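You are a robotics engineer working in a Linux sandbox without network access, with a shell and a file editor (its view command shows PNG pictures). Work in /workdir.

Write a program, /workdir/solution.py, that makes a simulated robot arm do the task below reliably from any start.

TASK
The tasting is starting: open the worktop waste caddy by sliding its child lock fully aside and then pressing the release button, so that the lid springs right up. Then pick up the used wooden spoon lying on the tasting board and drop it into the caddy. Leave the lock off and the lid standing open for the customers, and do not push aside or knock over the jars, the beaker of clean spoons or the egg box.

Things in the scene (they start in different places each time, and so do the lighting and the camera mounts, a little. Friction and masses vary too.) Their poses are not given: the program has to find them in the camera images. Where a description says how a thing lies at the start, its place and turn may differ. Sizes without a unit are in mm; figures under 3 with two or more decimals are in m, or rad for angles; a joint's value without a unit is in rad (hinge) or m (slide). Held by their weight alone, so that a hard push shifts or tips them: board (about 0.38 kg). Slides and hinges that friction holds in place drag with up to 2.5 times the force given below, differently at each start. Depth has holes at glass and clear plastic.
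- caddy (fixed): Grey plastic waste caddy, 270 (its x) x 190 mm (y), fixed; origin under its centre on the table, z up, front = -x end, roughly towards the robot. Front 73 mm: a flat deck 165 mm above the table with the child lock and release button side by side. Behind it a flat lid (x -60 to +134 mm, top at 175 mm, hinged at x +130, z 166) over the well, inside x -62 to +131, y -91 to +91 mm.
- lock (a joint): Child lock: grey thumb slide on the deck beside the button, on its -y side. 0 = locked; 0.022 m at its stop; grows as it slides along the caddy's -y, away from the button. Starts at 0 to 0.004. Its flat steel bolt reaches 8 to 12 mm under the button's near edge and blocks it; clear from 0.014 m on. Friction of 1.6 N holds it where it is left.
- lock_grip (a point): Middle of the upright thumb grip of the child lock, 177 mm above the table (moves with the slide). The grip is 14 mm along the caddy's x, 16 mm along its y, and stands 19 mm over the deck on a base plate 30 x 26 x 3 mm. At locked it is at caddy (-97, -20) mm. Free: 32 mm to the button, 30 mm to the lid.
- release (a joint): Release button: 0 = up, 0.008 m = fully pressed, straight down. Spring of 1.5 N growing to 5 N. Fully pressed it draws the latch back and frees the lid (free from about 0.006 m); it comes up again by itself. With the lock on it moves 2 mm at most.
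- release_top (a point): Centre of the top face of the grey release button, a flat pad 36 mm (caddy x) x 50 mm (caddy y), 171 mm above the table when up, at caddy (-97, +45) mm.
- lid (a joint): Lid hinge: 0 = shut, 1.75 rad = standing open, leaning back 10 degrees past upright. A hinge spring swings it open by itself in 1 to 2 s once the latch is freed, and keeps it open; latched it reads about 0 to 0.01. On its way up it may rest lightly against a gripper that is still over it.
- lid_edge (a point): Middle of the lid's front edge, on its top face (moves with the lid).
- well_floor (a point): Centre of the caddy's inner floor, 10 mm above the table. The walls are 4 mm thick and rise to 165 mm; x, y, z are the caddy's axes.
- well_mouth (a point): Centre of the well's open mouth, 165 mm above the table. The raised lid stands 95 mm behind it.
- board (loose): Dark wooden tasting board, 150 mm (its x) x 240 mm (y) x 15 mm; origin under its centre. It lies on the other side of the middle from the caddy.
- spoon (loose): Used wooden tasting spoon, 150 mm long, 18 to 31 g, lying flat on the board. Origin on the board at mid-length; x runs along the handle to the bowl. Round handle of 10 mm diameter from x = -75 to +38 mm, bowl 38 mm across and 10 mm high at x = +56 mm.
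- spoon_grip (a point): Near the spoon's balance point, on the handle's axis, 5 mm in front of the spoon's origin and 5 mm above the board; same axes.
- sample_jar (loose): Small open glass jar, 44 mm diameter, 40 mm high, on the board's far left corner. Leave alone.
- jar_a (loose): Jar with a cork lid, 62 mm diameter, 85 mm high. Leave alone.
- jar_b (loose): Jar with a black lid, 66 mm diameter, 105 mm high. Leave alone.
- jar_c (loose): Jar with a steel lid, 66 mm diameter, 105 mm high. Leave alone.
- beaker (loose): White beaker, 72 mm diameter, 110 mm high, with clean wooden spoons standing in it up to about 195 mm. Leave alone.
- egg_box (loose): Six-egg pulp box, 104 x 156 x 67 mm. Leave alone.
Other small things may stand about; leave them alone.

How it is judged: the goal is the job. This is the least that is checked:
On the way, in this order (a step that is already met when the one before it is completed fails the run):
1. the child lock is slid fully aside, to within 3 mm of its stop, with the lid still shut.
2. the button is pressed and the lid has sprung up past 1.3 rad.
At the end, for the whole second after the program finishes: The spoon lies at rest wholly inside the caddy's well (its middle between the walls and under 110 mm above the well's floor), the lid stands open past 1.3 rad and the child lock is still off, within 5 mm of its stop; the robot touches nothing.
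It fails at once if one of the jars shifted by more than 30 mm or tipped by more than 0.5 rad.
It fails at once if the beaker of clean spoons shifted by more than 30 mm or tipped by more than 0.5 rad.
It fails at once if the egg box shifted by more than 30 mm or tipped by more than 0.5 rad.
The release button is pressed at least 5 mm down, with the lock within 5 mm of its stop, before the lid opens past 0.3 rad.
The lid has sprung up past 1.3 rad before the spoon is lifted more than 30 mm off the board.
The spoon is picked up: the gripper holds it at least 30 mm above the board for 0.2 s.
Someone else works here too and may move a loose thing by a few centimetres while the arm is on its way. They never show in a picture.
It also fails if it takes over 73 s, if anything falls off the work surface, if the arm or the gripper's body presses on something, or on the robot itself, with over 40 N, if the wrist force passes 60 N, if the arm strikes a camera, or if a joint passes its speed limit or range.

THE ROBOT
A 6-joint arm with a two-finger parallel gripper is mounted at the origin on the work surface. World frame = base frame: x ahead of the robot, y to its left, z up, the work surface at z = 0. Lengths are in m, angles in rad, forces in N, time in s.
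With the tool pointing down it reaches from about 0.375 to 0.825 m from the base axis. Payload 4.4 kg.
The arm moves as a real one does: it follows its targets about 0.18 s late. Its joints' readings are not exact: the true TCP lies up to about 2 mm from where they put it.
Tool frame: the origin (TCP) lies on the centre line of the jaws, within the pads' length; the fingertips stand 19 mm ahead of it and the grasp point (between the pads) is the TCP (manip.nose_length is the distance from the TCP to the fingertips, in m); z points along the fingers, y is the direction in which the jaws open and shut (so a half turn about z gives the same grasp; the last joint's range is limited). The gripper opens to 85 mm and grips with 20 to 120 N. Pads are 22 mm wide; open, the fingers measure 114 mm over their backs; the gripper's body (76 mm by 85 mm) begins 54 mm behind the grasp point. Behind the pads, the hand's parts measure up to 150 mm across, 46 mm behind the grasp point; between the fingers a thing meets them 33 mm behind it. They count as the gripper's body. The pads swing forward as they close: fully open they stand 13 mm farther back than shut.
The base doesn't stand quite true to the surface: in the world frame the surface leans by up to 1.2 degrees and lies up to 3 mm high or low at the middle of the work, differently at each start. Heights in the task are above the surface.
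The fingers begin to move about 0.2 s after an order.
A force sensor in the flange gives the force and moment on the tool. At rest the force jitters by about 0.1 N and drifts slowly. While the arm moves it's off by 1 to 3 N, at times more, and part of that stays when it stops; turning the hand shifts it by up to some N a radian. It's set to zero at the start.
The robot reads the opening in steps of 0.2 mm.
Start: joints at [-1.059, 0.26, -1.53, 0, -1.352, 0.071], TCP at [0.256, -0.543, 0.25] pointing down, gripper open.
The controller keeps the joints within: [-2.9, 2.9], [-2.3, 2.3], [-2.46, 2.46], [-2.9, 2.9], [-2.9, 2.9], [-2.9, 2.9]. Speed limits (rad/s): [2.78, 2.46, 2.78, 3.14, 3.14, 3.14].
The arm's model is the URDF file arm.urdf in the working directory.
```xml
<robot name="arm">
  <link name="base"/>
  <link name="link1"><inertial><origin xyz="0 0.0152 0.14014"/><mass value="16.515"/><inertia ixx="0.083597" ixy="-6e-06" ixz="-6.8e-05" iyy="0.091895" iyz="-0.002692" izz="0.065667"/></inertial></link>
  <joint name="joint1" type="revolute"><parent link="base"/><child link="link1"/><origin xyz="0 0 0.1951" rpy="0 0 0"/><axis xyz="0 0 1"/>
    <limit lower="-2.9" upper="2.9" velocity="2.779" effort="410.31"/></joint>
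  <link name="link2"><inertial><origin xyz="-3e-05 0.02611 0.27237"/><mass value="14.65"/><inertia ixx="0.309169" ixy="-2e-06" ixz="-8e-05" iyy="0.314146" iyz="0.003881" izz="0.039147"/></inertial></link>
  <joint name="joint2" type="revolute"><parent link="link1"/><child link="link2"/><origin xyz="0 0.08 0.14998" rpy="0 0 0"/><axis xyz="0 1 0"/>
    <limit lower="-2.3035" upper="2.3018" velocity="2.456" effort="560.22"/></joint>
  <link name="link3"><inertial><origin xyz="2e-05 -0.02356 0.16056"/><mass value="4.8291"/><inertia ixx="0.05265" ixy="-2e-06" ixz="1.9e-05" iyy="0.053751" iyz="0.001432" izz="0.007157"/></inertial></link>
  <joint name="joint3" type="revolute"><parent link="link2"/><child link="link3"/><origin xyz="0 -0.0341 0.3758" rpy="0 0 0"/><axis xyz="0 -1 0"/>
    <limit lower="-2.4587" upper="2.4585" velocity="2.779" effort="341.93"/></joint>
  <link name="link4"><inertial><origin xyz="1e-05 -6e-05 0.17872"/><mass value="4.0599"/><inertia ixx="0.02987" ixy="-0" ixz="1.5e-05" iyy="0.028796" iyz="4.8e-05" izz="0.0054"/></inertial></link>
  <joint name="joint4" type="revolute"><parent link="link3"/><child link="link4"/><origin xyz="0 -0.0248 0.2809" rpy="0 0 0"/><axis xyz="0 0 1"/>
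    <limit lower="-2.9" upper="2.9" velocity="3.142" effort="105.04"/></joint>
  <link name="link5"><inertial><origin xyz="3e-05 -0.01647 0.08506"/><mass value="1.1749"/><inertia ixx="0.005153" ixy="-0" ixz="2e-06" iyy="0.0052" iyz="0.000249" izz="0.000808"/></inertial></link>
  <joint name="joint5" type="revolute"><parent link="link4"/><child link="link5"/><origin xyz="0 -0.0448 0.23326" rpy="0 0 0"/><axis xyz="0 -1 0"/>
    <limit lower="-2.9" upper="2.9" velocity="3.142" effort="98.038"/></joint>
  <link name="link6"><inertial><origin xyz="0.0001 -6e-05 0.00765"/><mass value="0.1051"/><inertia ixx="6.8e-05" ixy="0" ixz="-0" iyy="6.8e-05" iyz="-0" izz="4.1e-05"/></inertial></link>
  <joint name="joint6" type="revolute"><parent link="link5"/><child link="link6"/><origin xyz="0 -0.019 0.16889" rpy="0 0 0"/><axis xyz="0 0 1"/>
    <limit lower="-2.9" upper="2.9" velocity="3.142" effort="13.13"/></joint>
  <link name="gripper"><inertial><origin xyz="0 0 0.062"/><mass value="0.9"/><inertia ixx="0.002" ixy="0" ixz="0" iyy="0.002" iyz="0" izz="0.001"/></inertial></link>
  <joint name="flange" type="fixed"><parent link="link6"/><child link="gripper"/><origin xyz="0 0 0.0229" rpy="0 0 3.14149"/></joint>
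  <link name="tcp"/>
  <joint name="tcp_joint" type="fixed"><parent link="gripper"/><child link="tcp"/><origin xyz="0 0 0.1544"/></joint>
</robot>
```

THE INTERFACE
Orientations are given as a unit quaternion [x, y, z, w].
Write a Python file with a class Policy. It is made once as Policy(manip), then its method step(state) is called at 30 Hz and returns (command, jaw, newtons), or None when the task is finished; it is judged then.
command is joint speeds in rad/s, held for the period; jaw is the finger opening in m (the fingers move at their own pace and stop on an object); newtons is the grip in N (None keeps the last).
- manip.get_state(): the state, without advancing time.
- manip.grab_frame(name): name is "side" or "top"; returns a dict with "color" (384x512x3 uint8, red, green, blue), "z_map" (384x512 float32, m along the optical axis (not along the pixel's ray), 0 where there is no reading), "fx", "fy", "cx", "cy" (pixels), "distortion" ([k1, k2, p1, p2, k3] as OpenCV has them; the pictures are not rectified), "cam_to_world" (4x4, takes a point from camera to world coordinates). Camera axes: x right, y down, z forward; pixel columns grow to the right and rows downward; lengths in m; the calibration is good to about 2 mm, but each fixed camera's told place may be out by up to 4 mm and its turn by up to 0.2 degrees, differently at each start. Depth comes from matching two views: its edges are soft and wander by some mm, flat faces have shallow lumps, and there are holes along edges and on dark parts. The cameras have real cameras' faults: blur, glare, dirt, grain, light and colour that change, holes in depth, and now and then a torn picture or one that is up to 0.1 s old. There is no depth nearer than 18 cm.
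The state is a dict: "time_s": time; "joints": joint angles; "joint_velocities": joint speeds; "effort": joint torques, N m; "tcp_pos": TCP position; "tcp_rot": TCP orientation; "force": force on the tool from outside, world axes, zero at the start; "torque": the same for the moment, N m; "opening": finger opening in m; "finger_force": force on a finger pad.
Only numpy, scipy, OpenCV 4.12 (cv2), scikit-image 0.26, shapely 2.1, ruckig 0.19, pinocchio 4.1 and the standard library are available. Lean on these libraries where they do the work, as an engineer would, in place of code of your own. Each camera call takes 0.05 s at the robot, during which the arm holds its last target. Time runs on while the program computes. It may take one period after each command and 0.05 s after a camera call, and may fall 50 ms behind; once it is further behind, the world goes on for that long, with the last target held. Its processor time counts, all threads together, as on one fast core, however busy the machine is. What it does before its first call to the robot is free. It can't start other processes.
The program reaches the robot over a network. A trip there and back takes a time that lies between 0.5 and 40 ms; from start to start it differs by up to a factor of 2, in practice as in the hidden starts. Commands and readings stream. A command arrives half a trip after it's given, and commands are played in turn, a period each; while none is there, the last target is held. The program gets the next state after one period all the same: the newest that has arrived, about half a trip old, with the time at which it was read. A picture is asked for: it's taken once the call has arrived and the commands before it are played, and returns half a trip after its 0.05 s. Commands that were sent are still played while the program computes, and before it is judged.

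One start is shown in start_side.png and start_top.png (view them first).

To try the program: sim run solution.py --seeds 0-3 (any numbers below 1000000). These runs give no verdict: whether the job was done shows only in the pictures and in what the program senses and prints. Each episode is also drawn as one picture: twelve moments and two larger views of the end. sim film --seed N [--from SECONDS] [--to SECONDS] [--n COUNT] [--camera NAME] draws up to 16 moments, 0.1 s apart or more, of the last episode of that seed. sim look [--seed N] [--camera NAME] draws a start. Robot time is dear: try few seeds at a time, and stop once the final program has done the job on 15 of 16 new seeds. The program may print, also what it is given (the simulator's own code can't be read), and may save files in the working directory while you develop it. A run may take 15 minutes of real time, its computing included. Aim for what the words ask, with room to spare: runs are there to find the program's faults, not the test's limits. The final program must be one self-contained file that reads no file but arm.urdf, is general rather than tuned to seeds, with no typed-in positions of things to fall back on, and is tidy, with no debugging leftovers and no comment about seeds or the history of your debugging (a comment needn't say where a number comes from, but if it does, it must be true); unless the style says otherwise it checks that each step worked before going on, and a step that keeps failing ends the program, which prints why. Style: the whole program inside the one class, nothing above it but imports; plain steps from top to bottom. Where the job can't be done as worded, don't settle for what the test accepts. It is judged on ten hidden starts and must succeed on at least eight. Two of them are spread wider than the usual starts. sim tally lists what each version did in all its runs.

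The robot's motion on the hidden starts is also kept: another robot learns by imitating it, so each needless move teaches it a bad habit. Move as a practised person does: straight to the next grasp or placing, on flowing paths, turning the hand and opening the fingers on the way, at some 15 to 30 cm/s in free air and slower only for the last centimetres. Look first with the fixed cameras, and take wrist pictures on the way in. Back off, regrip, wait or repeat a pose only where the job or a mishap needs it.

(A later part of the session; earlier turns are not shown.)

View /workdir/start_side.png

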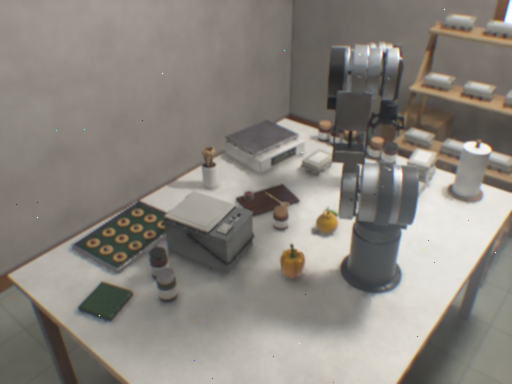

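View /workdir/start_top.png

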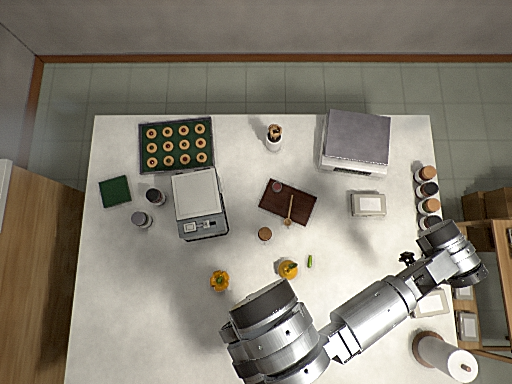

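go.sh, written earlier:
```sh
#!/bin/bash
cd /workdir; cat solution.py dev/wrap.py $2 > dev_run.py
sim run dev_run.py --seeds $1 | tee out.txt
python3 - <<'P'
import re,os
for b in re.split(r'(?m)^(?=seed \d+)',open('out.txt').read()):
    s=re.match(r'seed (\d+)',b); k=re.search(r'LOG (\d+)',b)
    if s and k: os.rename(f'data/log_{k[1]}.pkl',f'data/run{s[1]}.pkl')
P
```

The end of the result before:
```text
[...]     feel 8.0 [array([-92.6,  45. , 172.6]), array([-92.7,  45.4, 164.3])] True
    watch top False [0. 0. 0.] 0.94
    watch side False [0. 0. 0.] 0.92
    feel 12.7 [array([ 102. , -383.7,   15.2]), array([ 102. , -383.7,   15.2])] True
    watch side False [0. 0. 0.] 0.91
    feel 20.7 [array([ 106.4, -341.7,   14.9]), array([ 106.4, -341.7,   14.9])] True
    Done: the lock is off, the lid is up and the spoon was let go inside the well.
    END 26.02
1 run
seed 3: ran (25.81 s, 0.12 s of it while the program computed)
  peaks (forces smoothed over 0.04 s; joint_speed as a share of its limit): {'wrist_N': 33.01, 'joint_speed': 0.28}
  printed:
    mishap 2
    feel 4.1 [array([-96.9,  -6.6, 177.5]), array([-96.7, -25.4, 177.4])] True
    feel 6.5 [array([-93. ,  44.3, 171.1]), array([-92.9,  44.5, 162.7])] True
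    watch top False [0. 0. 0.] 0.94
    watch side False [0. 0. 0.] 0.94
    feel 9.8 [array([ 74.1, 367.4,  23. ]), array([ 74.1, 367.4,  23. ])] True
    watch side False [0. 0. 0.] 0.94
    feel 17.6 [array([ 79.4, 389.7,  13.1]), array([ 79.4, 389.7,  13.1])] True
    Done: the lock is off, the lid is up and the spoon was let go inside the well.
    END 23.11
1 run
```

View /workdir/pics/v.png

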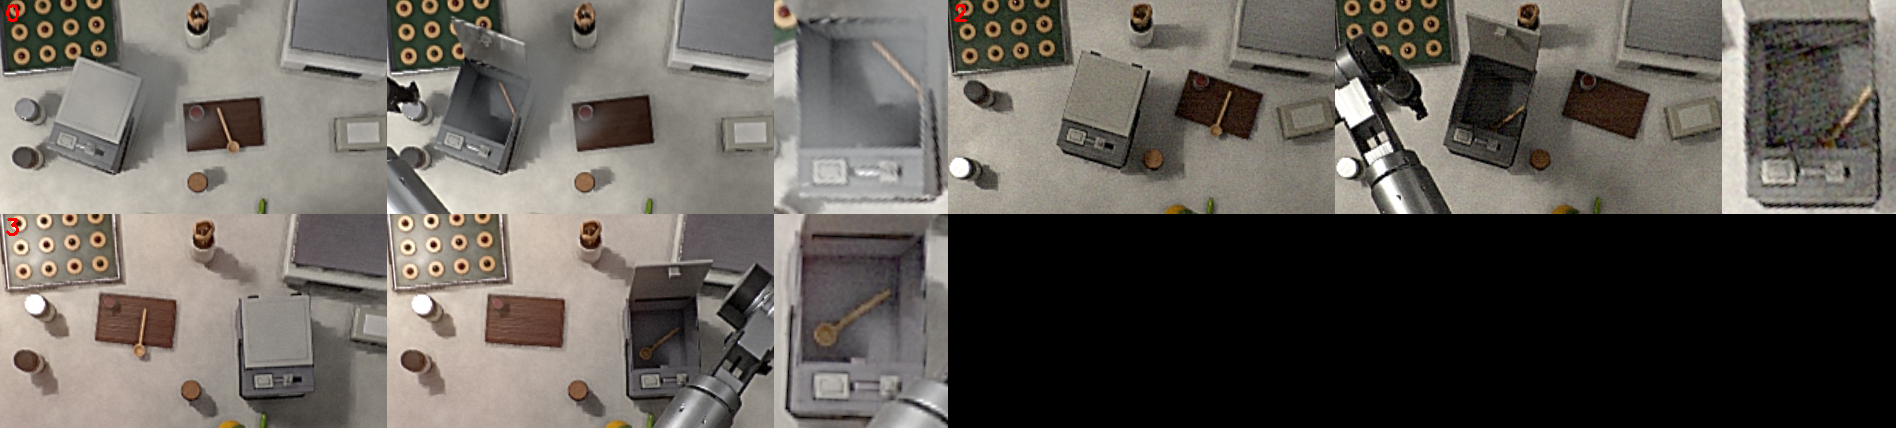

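```bash
cd /workdir; cat > dev/mishap2.py <<'E'
_Plain = Policy
class Policy(_Plain):
    LOCK_Z = 0.190
    def press_button(self):
        self.BUTTON = (-0.097 + 0.017, 0.045)
        yield from super().press_button()
E
cat dev/talk.py dev/mishap2.py dev/peek.py > dev/x3.py; dev/go.sh 5 dev/x3.py | grep -v "LOG\|drawn"; cat solution.py; awk 'length>120' solution.py
```

```text
seed 5: ran (28.4 s, 0.11 s of it while the program computed)
  peaks (forces smoothed over 0.04 s; joint_speed as a share of its limit): {'wrist_N': 27.68, 'joint_speed': 0.27}
  printed:
    feel 5.2 [None, None] False
    feel 9.2 [None, None] False
    feel 12.6 [array([-97.5,  -8.9, 182.3]), array([-96.5, -29.8, 182.3])] True
    feel 14.8 [array([-75.2,  45. , 172.1]), array([-75.9,  45. , 165. ])] True
    watch top False [0. 0. 0.] 0.95
    watch side False [0. 0. 0.] 0.91
    feel 19.9 [array([-67.8, 459.5,  12.9]), array([-67.7, 459.5,  12.8])] True
    Done: the lock is off, the lid is up and the spoon was let go inside the well.
    END 25.69
1 run
import cv2
import numpy as np
import pinocchio as pin
import ruckig
from scipy.spatial.transform import Rotation


class Policy:
    """Unlocks and opens the waste caddy, then drops the used spoon into it.

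    A hand pose is [x, y, z, yaw, lean]: the place of the shut fingertips, the heading of the
    tool's x axis, and how far the fingers point ahead of straight down. A thing's pose is
    [x, y, yaw] on the work surface. The job is the generator `job`, which yields once a period.
    """

    DT = 1 / 30
    TRIES = 3

    MIDDLE = np.array([0.60, 0.0])  # of the arm's reach, where the surface is taken to lie at z = 0

    # Places in the caddy's frame and heights above the surface.
    LOCK_GRIP = (-0.097, -0.020)
    GAP = (-0.097, 0.013)  # where the fingers come down between lock and button
    LOCK_Z = 0.177
    BUTTON = (-0.097, 0.045)
    BUTTON_Z = 0.171
    WELL = (0.0345, 0.0)
    HINGE = (0.130, 0.166)
    BOARD_Z = 0.015
    CLEAR_Z = 0.215  # fingertip height for passing over the caddy

    FAST = 0.28
    RELIEF = 0.0065  # how far the target must draw back from a contact before the joints break loose
    SPOON_JAW = 0.040
    GRIP = 40.0

    class Failed(Exception):
        """A step cannot be done; the message says why."""

    def __init__(self, manip):
        self.manip = manip
        self.model = pin.buildModelFromUrdf("arm.urdf")
        self.data = self.model.createData()
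        self.tcp = self.model.getFrameId("tcp")
        self.script = self.job()
        self.strokes = []
        self.rays = {}

    def step(self, state):
        self.state = state
        try:
            next(self.script)
        except StopIteration:
            return None
        except self.Failed as reason:
            print(f"Stopped: {reason}")
            return None
        return self.joint_speeds(), self.jaw, self.GRIP

    # ------------------------------------------------------------------ the job

    def job(self):
        self.joints = np.array(self.state["joints"])
        self.pose = self.hand()
        self.goal = self.pose.copy()
        self.jaw = self.state["opening"]

        self.survey()
        yield from self.reach_caddy()
        yield from self.slide_lock()
        yield from self.press_button()
        yield from self.pick_spoon()
        yield from self.drop_spoon()
        print("Done: the lock is off, the lid is up and the spoon was let go inside the well.")

    def survey(self):
        """Finds the surface, the caddy and the spoon before the arm moves."""
        for _ in range(self.TRIES):
            top = self.picture("top", 3)
            self.fit_surface(top)
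            self.caddy = self.find_caddy(top)
            self.spoon = self.find_spoon(top, self.find_board(top), 0.12, np.pi)
            if self.caddy is not None and self.spoon is not None:
                break
        else:
            raise self.Failed(f"the {'caddy' if self.caddy is None else 'spoon'} cannot be seen")
        # The side camera is the less exact one, so it only tells how far the spoon moves from here.
        side = self.find_spoon(self.picture("side"), self.spoon, 0.03, 0.15)
        self.side_error = None if side is None else side - self.spoon
        # Leaning keeps the hand out of the lid's way and the top camera's view, where there is room.
        self.lean = np.interp(np.hypot(*self.at(self.caddy, *self.LOCK_GRIP, 0)[:2]), [0.33, 0.38], [0, 0.15])

    def over_deck(self, x, y, z):
        """Hand pose at a place in the caddy's frame, the jaws along its y."""
        return np.r_[self.at(self.caddy, x, y, z), self.caddy[2], self.lean]

    def over_spoon(self, z):
        """Hand pose over the spoon's balance point, the jaws across its handle."""
        return np.r_[self.at(self.spoon, 0.005, 0, z), self.nearest(self.spoon[2], self.goal[3], np.pi), 0]

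    def reach_caddy(self):
        """Swings over to the gap between lock and button, shutting the fingers on the way."""
        self.jaw = 0.0
        hover = self.over_deck(*self.GAP, self.CLEAR_Z)
        middle = (self.goal + hover)[:2] / 2
        round_base = middle * max(0.0, 0.43 / np.linalg.norm(middle) - 1)
        yield from self.move(hover, self.FAST, blend=0.03, bow=np.r_[round_base, 0])

    def slide_lock(self):
        """Sets the shut fingers down beside the thumb grip and pushes it to its stop."""
        x, y = self.GAP
        stop, z, first = self.LOCK_GRIP[1] - 0.004, self.LOCK_Z, -np.inf
        for _ in range(self.TRIES):
            # Joint friction makes the hand sag as the descent turns into the push, so it starts high.
            yield from self.move(self.over_deck(x, y, z + 0.001), 0.08, blend=0.002)
            touch, halt, met = yield from self.feel(
                self.over_deck(x, stop, z), speed=0.03, creep=0.014, beyond=0.018, newtons=12.0)
            if touch is not None:
                first = max(first, self.local(self.caddy, touch)[1])
            # It is at its stop if it has slid a fair way and then resists with far more than its friction.
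            if met and first - self.local(self.caddy, halt)[1] > 0.013:
                return
            # Halted short of the grip, the fingers were on the deck; otherwise they rode on or over the grip.
            z += 0.003 if halt is not None and self.local(self.caddy, halt)[1] > 0.003 else -0.004
            yield from self.move(self.goal + [0, 0, 0.025, 0, 0], 0.1, blend=0.005)
            yield from self.move(self.over_deck(x, y, 0.2), 0.1, blend=0.005)
        raise self.Failed("the child lock did not slide to its stop")

    def press_button(self):
        """Presses the button home and sees that the lid is on its way up."""
        for shift in (0.0, -0.007, 0.007):
            # The lowest corner of the leaning fingertips is their near one, so aim a little far.
            x, y = self.BUTTON[0] + 0.025 * self.lean + shift, self.BUTTON[1]
            yield from self.move(self.over_deck(x, y, 0.195), 0.15, blend=0.012, bow=(0, 0, 0.005))
            touch, halt, met = yield from self.feel(
                self.over_deck(x, y, self.BUTTON_Z - 0.006), speed=0.06, creep=0.009, beyond=0.012, newtons=12.0)
            top = self.picture("top")
            self.watch_spoon(top)
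            if met and touch[2] - halt[2] > 0.004 and (yield from self.lid_passes(0.7, top)):
                # The button's stop also shows how far heights are out.
                self.height_error = self.local(self.caddy, halt)[2] - 0.011 * self.lean - (self.BUTTON_Z - 0.008)
                yield from self.move(self.over_deck(x, y, self.CLEAR_Z), 0.2, blend=0.03)
                return
            yield from self.move(self.goal + [0, 0, 0.015, 0, 0], 0.1, blend=0.005)
        raise self.Failed("the button does not go down and free the lid")

    def pick_spoon(self):
        """Feels for the board astride the handle, grips just above it and lifts."""
        for _ in range(self.TRIES):
            self.jaw = self.SPOON_JAW
            yield from self.move(self.over_spoon(0.06), self.FAST, blend=0.006, bow=(0, 0, 0.07))
            if self.side_error is not None and self.watch_spoon(self.picture("side"), self.side_error):
                yield from self.move(self.over_spoon(0.055), 0.15, blend=0.005)
            _, halt, _ = yield from self.feel(
                self.over_spoon(self.BOARD_Z + self.height_error), speed=0.15, creep=0.006, beyond=0.01, newtons=1.0)
            if halt is not None:
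                # Settle 3 mm above the touch: the pads need that room to swing forward as they shut.
                if not (yield from self.wait(1.5, until=lambda: self.hand()[2] > halt[2] + 0.0001)):
                    raise self.Failed("the fingers did not come free of the board")
                self.goal = self.goal + [0, 0, 0.003 - self.RELIEF, 0, 0]
            self.jaw = 0.0
            yield from self.wait(0.1)
            if not (yield from self.lid_passes(1.4, self.picture("top"))):
                raise self.Failed("the lid did not spring right up")
            yield from self.wait(1.0, until=lambda: self.holding() or self.state["opening"] < 0.003)
            if not self.holding():
                self.jaw = self.SPOON_JAW
                yield from self.wait(0.4)
            yield from self.move(self.over_spoon(self.CLEAR_Z), self.FAST, blend=0.08)
            if self.holding():
                return
            yield from self.look_again()
        raise self.Failed("the spoon could not be picked up")

    def look_again(self):
        """After a missed grasp: clears the top camera's view of the board and finds the spoon anew."""
        yield from self.move(self.over_deck(self.BUTTON[0], 0, self.CLEAR_Z), self.FAST)
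        top = self.picture("top", 3)
        self.spoon = self.find_spoon(top, self.find_board(top), 0.12, np.pi)
        if self.spoon is None:
            raise self.Failed("the spoon is no longer to be seen on the board")

    def drop_spoon(self):
        """Carries the spoon in front of the raised lid, lowers it cornerwise into the well and lets go."""
        yaw = self.nearest(self.caddy[2] + np.pi / 4, self.goal[3], np.pi / 2)
        above, inside = (np.r_[self.at(self.caddy, *self.WELL, z), yaw, 0] for z in (self.CLEAR_Z, 0.125))
        behind = max(0.0, self.local(self.caddy, (self.goal + above)[:3] / 2)[0] - 0.01)
        bow = -behind / 2 * np.array([np.cos(self.caddy[2]), np.sin(self.caddy[2]), 0])
        yield from self.move(above, self.FAST, blend=0.03, bow=bow)
        yield from self.move(inside, 0.18)
        if not self.holding():
            raise self.Failed("the spoon slipped out on the way to the caddy")
        self.jaw = self.SPOON_JAW
        if not (yield from self.wait(1.5, until=lambda: self.state["opening"] > 0.025)):
            raise self.Failed("the fingers did not let go of the spoon")
        yield from self.move(above, 0.2)
        yield from self.wait(0.7)  # for the spoon to come to rest

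    def holding(self):
        """Whether the fingers are pressing on something as thick as the handle."""
        return 0.005 < self.state["opening"] < 0.016 and self.state["finger_force"] > self.GRIP / 4

    def watch_spoon(self, frame, error=0.0):
        """Follows the spoon if someone has moved it, until two looks agree; says whether it moved."""
        moved = False
        for look in range(self.TRIES):
            if look:
                frame = self.picture(frame["camera"])
            seen = self.find_spoon(frame, self.spoon + error, 0.07, 0.6)
            if seen is None:
                continue
            if (np.abs(seen - error - self.spoon) < [0.005, 0.005, 0.1]).all():
                break
            self.spoon, moved = seen - error, True
        return moved

    def lid_passes(self, angle, frame):
        """Whether the lid is past the angle, in this frame or, failing that, within a second or two."""
        for camera in ("side", "top") * 2:
            if self.lid_angle(frame) > angle:
                return True
            yield from self.wait(0.25)
            frame = self.picture(camera)
        return self.lid_angle(frame) > angle

    # ------------------------------------------------------------------ seeing

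    def picture(self, camera, count=1):
        """A frame; of several, the median, which drops grain and torn pictures."""
        frames = [self.manip.grab_frame(camera) for _ in range(count)]
        frame = dict(frames[0], camera=camera)
        if count > 1:
            for key in ("color", "z_map"):
                frame[key] = np.sort([f[key] for f in frames], axis=0)[count // 2]
        frame["matrix"] = np.array([[frame["fx"], 0, frame["cx"]], [0, frame["fy"], frame["cy"]], [0, 0, 1]])
        return frame

    def cloud(self, frame):
        """World point of every pixel, NaN where there is no depth."""
        depth = frame["z_map"]
        if frame["camera"] not in self.rays:
            pixels = np.indices(depth.shape, np.float32)[::-1].reshape(2, -1).T.copy()
            flat = cv2.undistortPoints(pixels[:, None], frame["matrix"], frame["distortion"])
            self.rays[frame["camera"]] = cv2.convertPointsToHomogeneous(flat).reshape(*depth.shape, 3)
        points = self.rays[frame["camera"]] * np.where(depth > 0, depth, np.nan)[..., None]
        return cv2.transform(points, frame["cam_to_world"][:3])

    def fit_surface(self, frame):
        """The surface's slope. Its fitted height is mostly depth bias, so it is kept as that."""
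        points = self.cloud(frame)[::2, ::2].reshape(-1, 3)
        offset = points[:, :2] - self.MIDDLE
        near = (np.abs(offset) < [0.4, 0.6]).all(axis=1) & (np.abs(points[:, 2]) < 0.04)
        terms, z = np.c_[offset[near], np.ones(near.sum())], points[near, 2]
        flat = np.ones(len(z), bool)
        for band in (0.015, 0.010, 0.007, 0.005, 0.005, 0.005):
            plane = np.linalg.lstsq(terms[flat], z[flat], rcond=None)[0]
            flat = np.abs(terms @ plane - z) < band
        self.slope, self.depth_bias = plane[:2], plane[2]

    def at(self, thing, x, y, z):
        """World place of (x, y) in a thing's frame, z above the surface."""
        cos, sin = np.cos(thing[2]), np.sin(thing[2])
        x, y = thing[0] + cos * x - sin * y, thing[1] + sin * x + cos * y
        x, y = x - z * self.slope[0], y - z * self.slope[1]
        return np.stack([x, y, z + (x - self.MIDDLE[0]) * self.slope[0] + (y - self.MIDDLE[1]) * self.slope[1]], -1)

    def local(self, thing, points):
        """The inverse of `at`."""
        z = points[..., 2] - (points[..., :2] - self.MIDDLE) @ self.slope
        x, y = (points[..., i] + z * self.slope[i] - thing[i] for i in (0, 1))
        cos, sin = np.cos(thing[2]), np.sin(thing[2])
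        return np.stack([cos * x + sin * y, cos * y - sin * x, z], -1)

    def plan_view(self, frame, thing, xs, ys, z):
        """The picture as a map of the level z: rows follow xs, columns ys, in a thing's frame."""
        to_camera = np.linalg.inv(frame["cam_to_world"])
        points = self.at(thing, *np.meshgrid(xs, ys, indexing="ij"), z) @ to_camera[:3, :3].T + to_camera[:3, 3]
        u, v = points[..., 0] / points[..., 2], points[..., 1] / points[..., 2]
        k1, k2, p1, p2, k3 = frame["distortion"]
        r2 = u * u + v * v
        radial = 1 + r2 * (k1 + r2 * (k2 + r2 * k3))
        column = frame["fx"] * (u * radial + 2 * p1 * u * v + p2 * (r2 + 2 * u * u)) + frame["cx"]
        row = frame["fy"] * (v * radial + 2 * p2 * u * v + p1 * (r2 + 2 * v * v)) + frame["cy"]
        return cv2.remap(frame["color"], np.float32(column), np.float32(row), cv2.INTER_LINEAR).astype(np.float32)

    def match(self, frame, guess, z, draw, size, cell, reach, turns):
        """Best pose of a drawing near a guess, and its correlation with the picture's brightness.

        draw(x, y) gives the drawing's brightness, NaN where it does not count, out to `size` each way.
        It is tried at each of the turns, in steps of `cell` up to `reach` from the guess.
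        """
        half = cell * np.arange(-round(size / cell), round(size / cell) + 1)
        shifts = cell * np.arange(-round(reach / cell), round(reach / cell) + 1)
        span = cell * np.arange(-(len(half) // 2 + len(shifts) // 2), len(half) // 2 + len(shifts) // 2 + 1)
        image = self.plan_view(frame, guess, span, span, z)[..., :2].mean(axis=2)
        image = cv2.GaussianBlur(image - image.mean(), (0, 0), 0.0015 / cell)
        x, y = np.meshgrid(half, half, indexing="ij")
        best, pose = -1.0, None
        for turn in turns:
            drawing = np.float32(draw(np.cos(turn) * x + np.sin(turn) * y, np.cos(turn) * y - np.sin(turn) * x))
            mask = np.float32(np.isfinite(drawing))
            drawing = np.nan_to_num(drawing - np.nanmean(drawing))
            product, total, squares = (cv2.matchTemplate(a, b, cv2.TM_CCORR)
                                       for a, b in ((image, drawing), (image, mask), (image * image, mask)))
            spread = np.maximum(squares - total * total / mask.sum(), 25 * mask.sum())
            scores = product / np.sqrt(spread * (drawing * drawing).sum())
            row, column = np.unravel_index(scores.argmax(), scores.shape)
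            if scores[row, column] > best:
                best = scores[row, column]
                pose = np.r_[self.at(guess, shifts[row], shifts[column], 0)[:2], guess[2] + turn]
        return pose, best

    @staticmethod
    def soft(inside, edge=0.002):
        """0 outside a shape and 1 inside it, from the distance inside its blurred edge."""
        return 0.5 + 0.5 * np.tanh(inside / edge)

    def draw_deck(self, x, y):
        """The caddy's front, about the deck's middle: pale lid, button and slide, dark deck, black slot."""
        def box(centre_y, half_x, half_y):
            return self.soft(np.minimum(half_x - np.abs(x), half_y - np.abs(y - centre_y)))
        shade = (self.soft(x - 0.038) + box(self.BUTTON[1], 0.018, 0.025)
                 + 0.6 * box(self.LOCK_GRIP[1] - 0.002, 0.015, 0.013) - 0.8 * box(-0.047, 0.007, 0.011))
        return np.where((x > -0.030) & (x < 0.060) & (np.abs(y) < 0.087), shade, np.nan)

    def draw_spoon(self, x, y):
        """The pale spoon on the dark board. The bowl may overhang, so its surroundings do not count."""
        handle = self.soft(np.minimum(0.005 - np.abs(y), x + 0.075), 0.003)
        bowl = np.hypot(x - 0.056, y) < 0.015
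        return np.where(bowl, 0.8, np.where((x > -0.088) & (x < 0.028) & (np.abs(y) < 0.018), handle, np.nan))

    def find_caddy(self, frame):
        """Roughly from the outline of its top in depth, then finely from the look of its deck."""
        points = self.local((0, 0, 0), self.cloud(frame))
        level = np.abs(points[..., 2] - self.depth_bias - 0.172) < 0.022
        level &= (points[..., 0] > 0.2) & (np.hypot(points[..., 0], points[..., 1]) < 1.0)
        count, labels = cv2.connectedComponents(cv2.morphologyEx(np.uint8(level), cv2.MORPH_CLOSE, np.ones((3, 3))))
        outlines = []
        for label in range(1, count):
            top = points[(labels == label) & level]
            if len(top) > 500:
                centre, (length, width), angle = cv2.minAreaRect(np.float32(top[:, :2] * 1000))
                yaw = np.radians(angle if length > width else angle + 90)
                yaw = self.nearest(yaw, np.arctan2(centre[1], centre[0]), np.pi)
                misfit = abs(max(length, width) - 270) + abs(min(length, width) - 190)
                outlines.append((misfit, centre[0] / 1000, centre[1] / 1000, yaw))
        if not outlines:
            return None
        rough = min(outlines)[1:]
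        deck = np.r_[self.at(rough, self.BUTTON[0], 0, 0)[:2], rough[2]]
        deck, _ = self.match(frame, deck, self.BUTTON_Z, self.draw_deck,
                             size=0.10, cell=0.0025, reach=0.05, turns=np.linspace(-0.3, 0.3, 13))
        deck, score = self.match(frame, deck, self.BUTTON_Z, self.draw_deck,
                                 size=0.09, cell=0.001, reach=0.004, turns=np.linspace(-0.03, 0.03, 7))
        return np.r_[self.at(deck, -self.BUTTON[0], 0, 0)[:2], deck[2]] if score > 0.6 else None

    def find_board(self, frame):
        """Middle of the one large red-brown patch within the arm's reach."""
        xs, ys = np.arange(0.25, 0.9, 0.005), np.arange(-0.6, 0.6, 0.005)
        view = self.plan_view(frame, (0, 0, 0), xs, ys, self.BOARD_Z)
        view /= np.median(view, axis=(0, 1))
        redness = (view[..., 0] - view[..., 1]) / (view[..., 0] + view[..., 1] + 0.1)
        patches = cv2.blur(cv2.medianBlur(np.uint8(np.clip(redness * 500, 0, 255)), 25).astype(np.float32), (25, 25))
        row, column = np.unravel_index(patches.argmax(), patches.shape)
        return np.array([xs[row], ys[column], 0.0])

    def find_spoon(self, frame, guess, reach, turn):
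        """The spoon's pose within a reach and a turn of the guess, or None."""
        z = self.BOARD_Z + 0.006
        turns = np.linspace(-turn, turn, 2 * int(np.ceil(turn / 0.12)) + 1)
        pose, _ = self.match(frame, guess, z, self.draw_spoon, size=0.09, cell=0.004, reach=reach, turns=turns)
        pose, score = self.match(frame, pose, z, self.draw_spoon,
                                 size=0.09, cell=0.0015, reach=0.006, turns=np.linspace(-0.06, 0.06, 5))
        return pose if score > 0.68 else None

    def lid_angle(self, frame):
        """The hinge angle at which the depth points in the lid's sweep lie; 0 if too few do."""
        points = self.local(self.caddy, self.cloud(frame)[::2].reshape(-1, 3))
        ahead, up = self.HINGE[0] - points[:, 0], points[:, 2] - self.HINGE[1]
        on_lid = (np.abs(points[:, 1]) < 0.075) & (np.abs(np.hypot(ahead, up) - 0.135) < 0.04) & (up > -0.02)
        return np.median(np.arctan2(up[on_lid], ahead[on_lid])) if on_lid.sum() > 15 else 0.0

    # ------------------------------------------------------------------ moving

    @staticmethod
    def nearest(angle, wanted, period):
        """The angle, plus whole periods, that lies closest to the wanted one."""
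        return angle + period * np.round((wanted - angle) / period)

    def hand(self):
        """The hand's pose as the robot reads it."""
        axes = Rotation.from_quat(self.state["tcp_rot"])
        yaw, pitch, _ = axes.as_euler("ZYX")
        return np.r_[self.state["tcp_pos"] + axes.apply([0, 0, self.manip.nose_length]), yaw, -pitch]

    def start(self, goal, shares, bow=(0, 0, 0)):
        """Begins a stroke from the last goal to a new one. Strokes that overlap add up to a rounded corner.

        `shares` is the share of the way still left after each period; it is used up as they pass.
        """
        self.strokes.append((goal - self.goal, np.r_[bow, 0, 0], shares))
        self.goal = goal

    def move(self, goal, speed, blend=0.0, bow=(0, 0, 0)):
        """A jerk-limited stroke, bowed at its middle, that hands over `blend` short of its goal."""
        change = goal - self.goal
        length = max(np.hypot(np.linalg.norm(change[:3]), 2.5 * np.linalg.norm(bow)), 0.2 * abs(change[3]), 1e-4)
        limits, timing = ruckig.InputParameter(1), ruckig.Trajectory(1)
        limits.current_position, limits.target_position = [length], [0.0]
        limits.max_velocity, limits.max_acceleration, limits.max_jerk = [speed], [0.8], [6.0]
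        ruckig.Ruckig(1).calculate(limits, timing)
        shares = [timing.at_time(t)[0][0] / length for t in np.arange(self.DT, timing.duration, self.DT)]
        self.start(goal, shares, bow)
        while shares and shares[0] * length > blend:
            yield

    def feel(self, expected, speed, creep, beyond, newtons):
        """Slows to a creep towards the expected pose, and goes on until something resists or `beyond` it.

        The arm is heavy and late, so only a slow touch is a light one. Gives the place of the first
        touch and the place of the halt (each None if there was none), and whether the halt was for
        `newtons` against the motion, as opposed to a snag across it.
        """
        distance = np.linalg.norm((expected - self.goal)[:3])
        way = (expected - self.goal)[:3] / distance
        left, pace, shares = distance + beyond, 0.0, []
        while left > 0:
            shares.append(left / (distance + beyond))
            pace = min(pace + 0.6 * self.DT, speed, creep + 120 * max(0.0, left - beyond) ** 2)
            left -= pace * self.DT
        self.start(expected + np.r_[way * beyond, 0, 0], shares)
        free, touch = self.state["force"], None
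        while shares:
            yield
            # The pads feel a light touch exactly; the wrist sensor drifts, but knows the direction.
            pads, wrist, place = 2 * self.state["finger_force"], free - self.state["force"], self.hand()[:3]
            met = np.clip(pads, wrist @ way - 5.0, wrist @ way + 3.0) > newtons
            snagged = np.linalg.norm(wrist) > 22.0
            if touch is None and (pads > 0.5 or met):
                touch = place
            if met or snagged:
                self.strokes = []
                self.goal = self.pose + np.r_[way * ((place - self.pose[:3]) @ way - self.RELIEF), 0, 0]
                yield
                return touch, place, met
        return touch, None, False

    def wait(self, seconds, until=lambda: False):
        """Lets time pass; says whether the condition came true before it was up."""
        for _ in range(round(seconds / self.DT)):
            if until():
                return True
            yield
        return until()

    def joint_speeds(self):
        """Advances the strokes by a period and gives the joint speeds that follow them."""
        self.pose = self.goal.copy()
        self.strokes = [stroke for stroke in self.strokes if stroke[2]]
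        for change, bow, shares in self.strokes:
            share = shares.pop(0)
            self.pose += 4 * share * (1 - share) * bow - share * change

        axes = Rotation.from_euler("ZYX", [self.pose[3], -self.pose[4], np.pi]).as_matrix()
        place = self.pose[:3] - axes[:, 2] * self.manip.nose_length
        joints = self.joints.copy()
        for _ in range(3):
            jacobian = pin.computeFrameJacobian(self.model, self.data, joints, self.tcp, pin.LOCAL_WORLD_ALIGNED)
            now = pin.updateFramePlacement(self.model, self.data, self.tcp)
            error = np.r_[place - now.translation, pin.log3(axes @ now.rotation.T)]
            joints += jacobian.T @ np.linalg.solve(jacobian @ jacobian.T + 1e-4 * np.eye(6), error)
        joints = np.clip(joints, self.model.lowerPositionLimit + 0.02, self.model.upperPositionLimit - 0.02)
        speeds = (joints - self.joints) / self.DT
        speeds /= max(1.0, np.max(np.abs(speeds) / (0.7 * self.model.velocityLimit)))
        self.joints += speeds * self.DT
        return speeds
```

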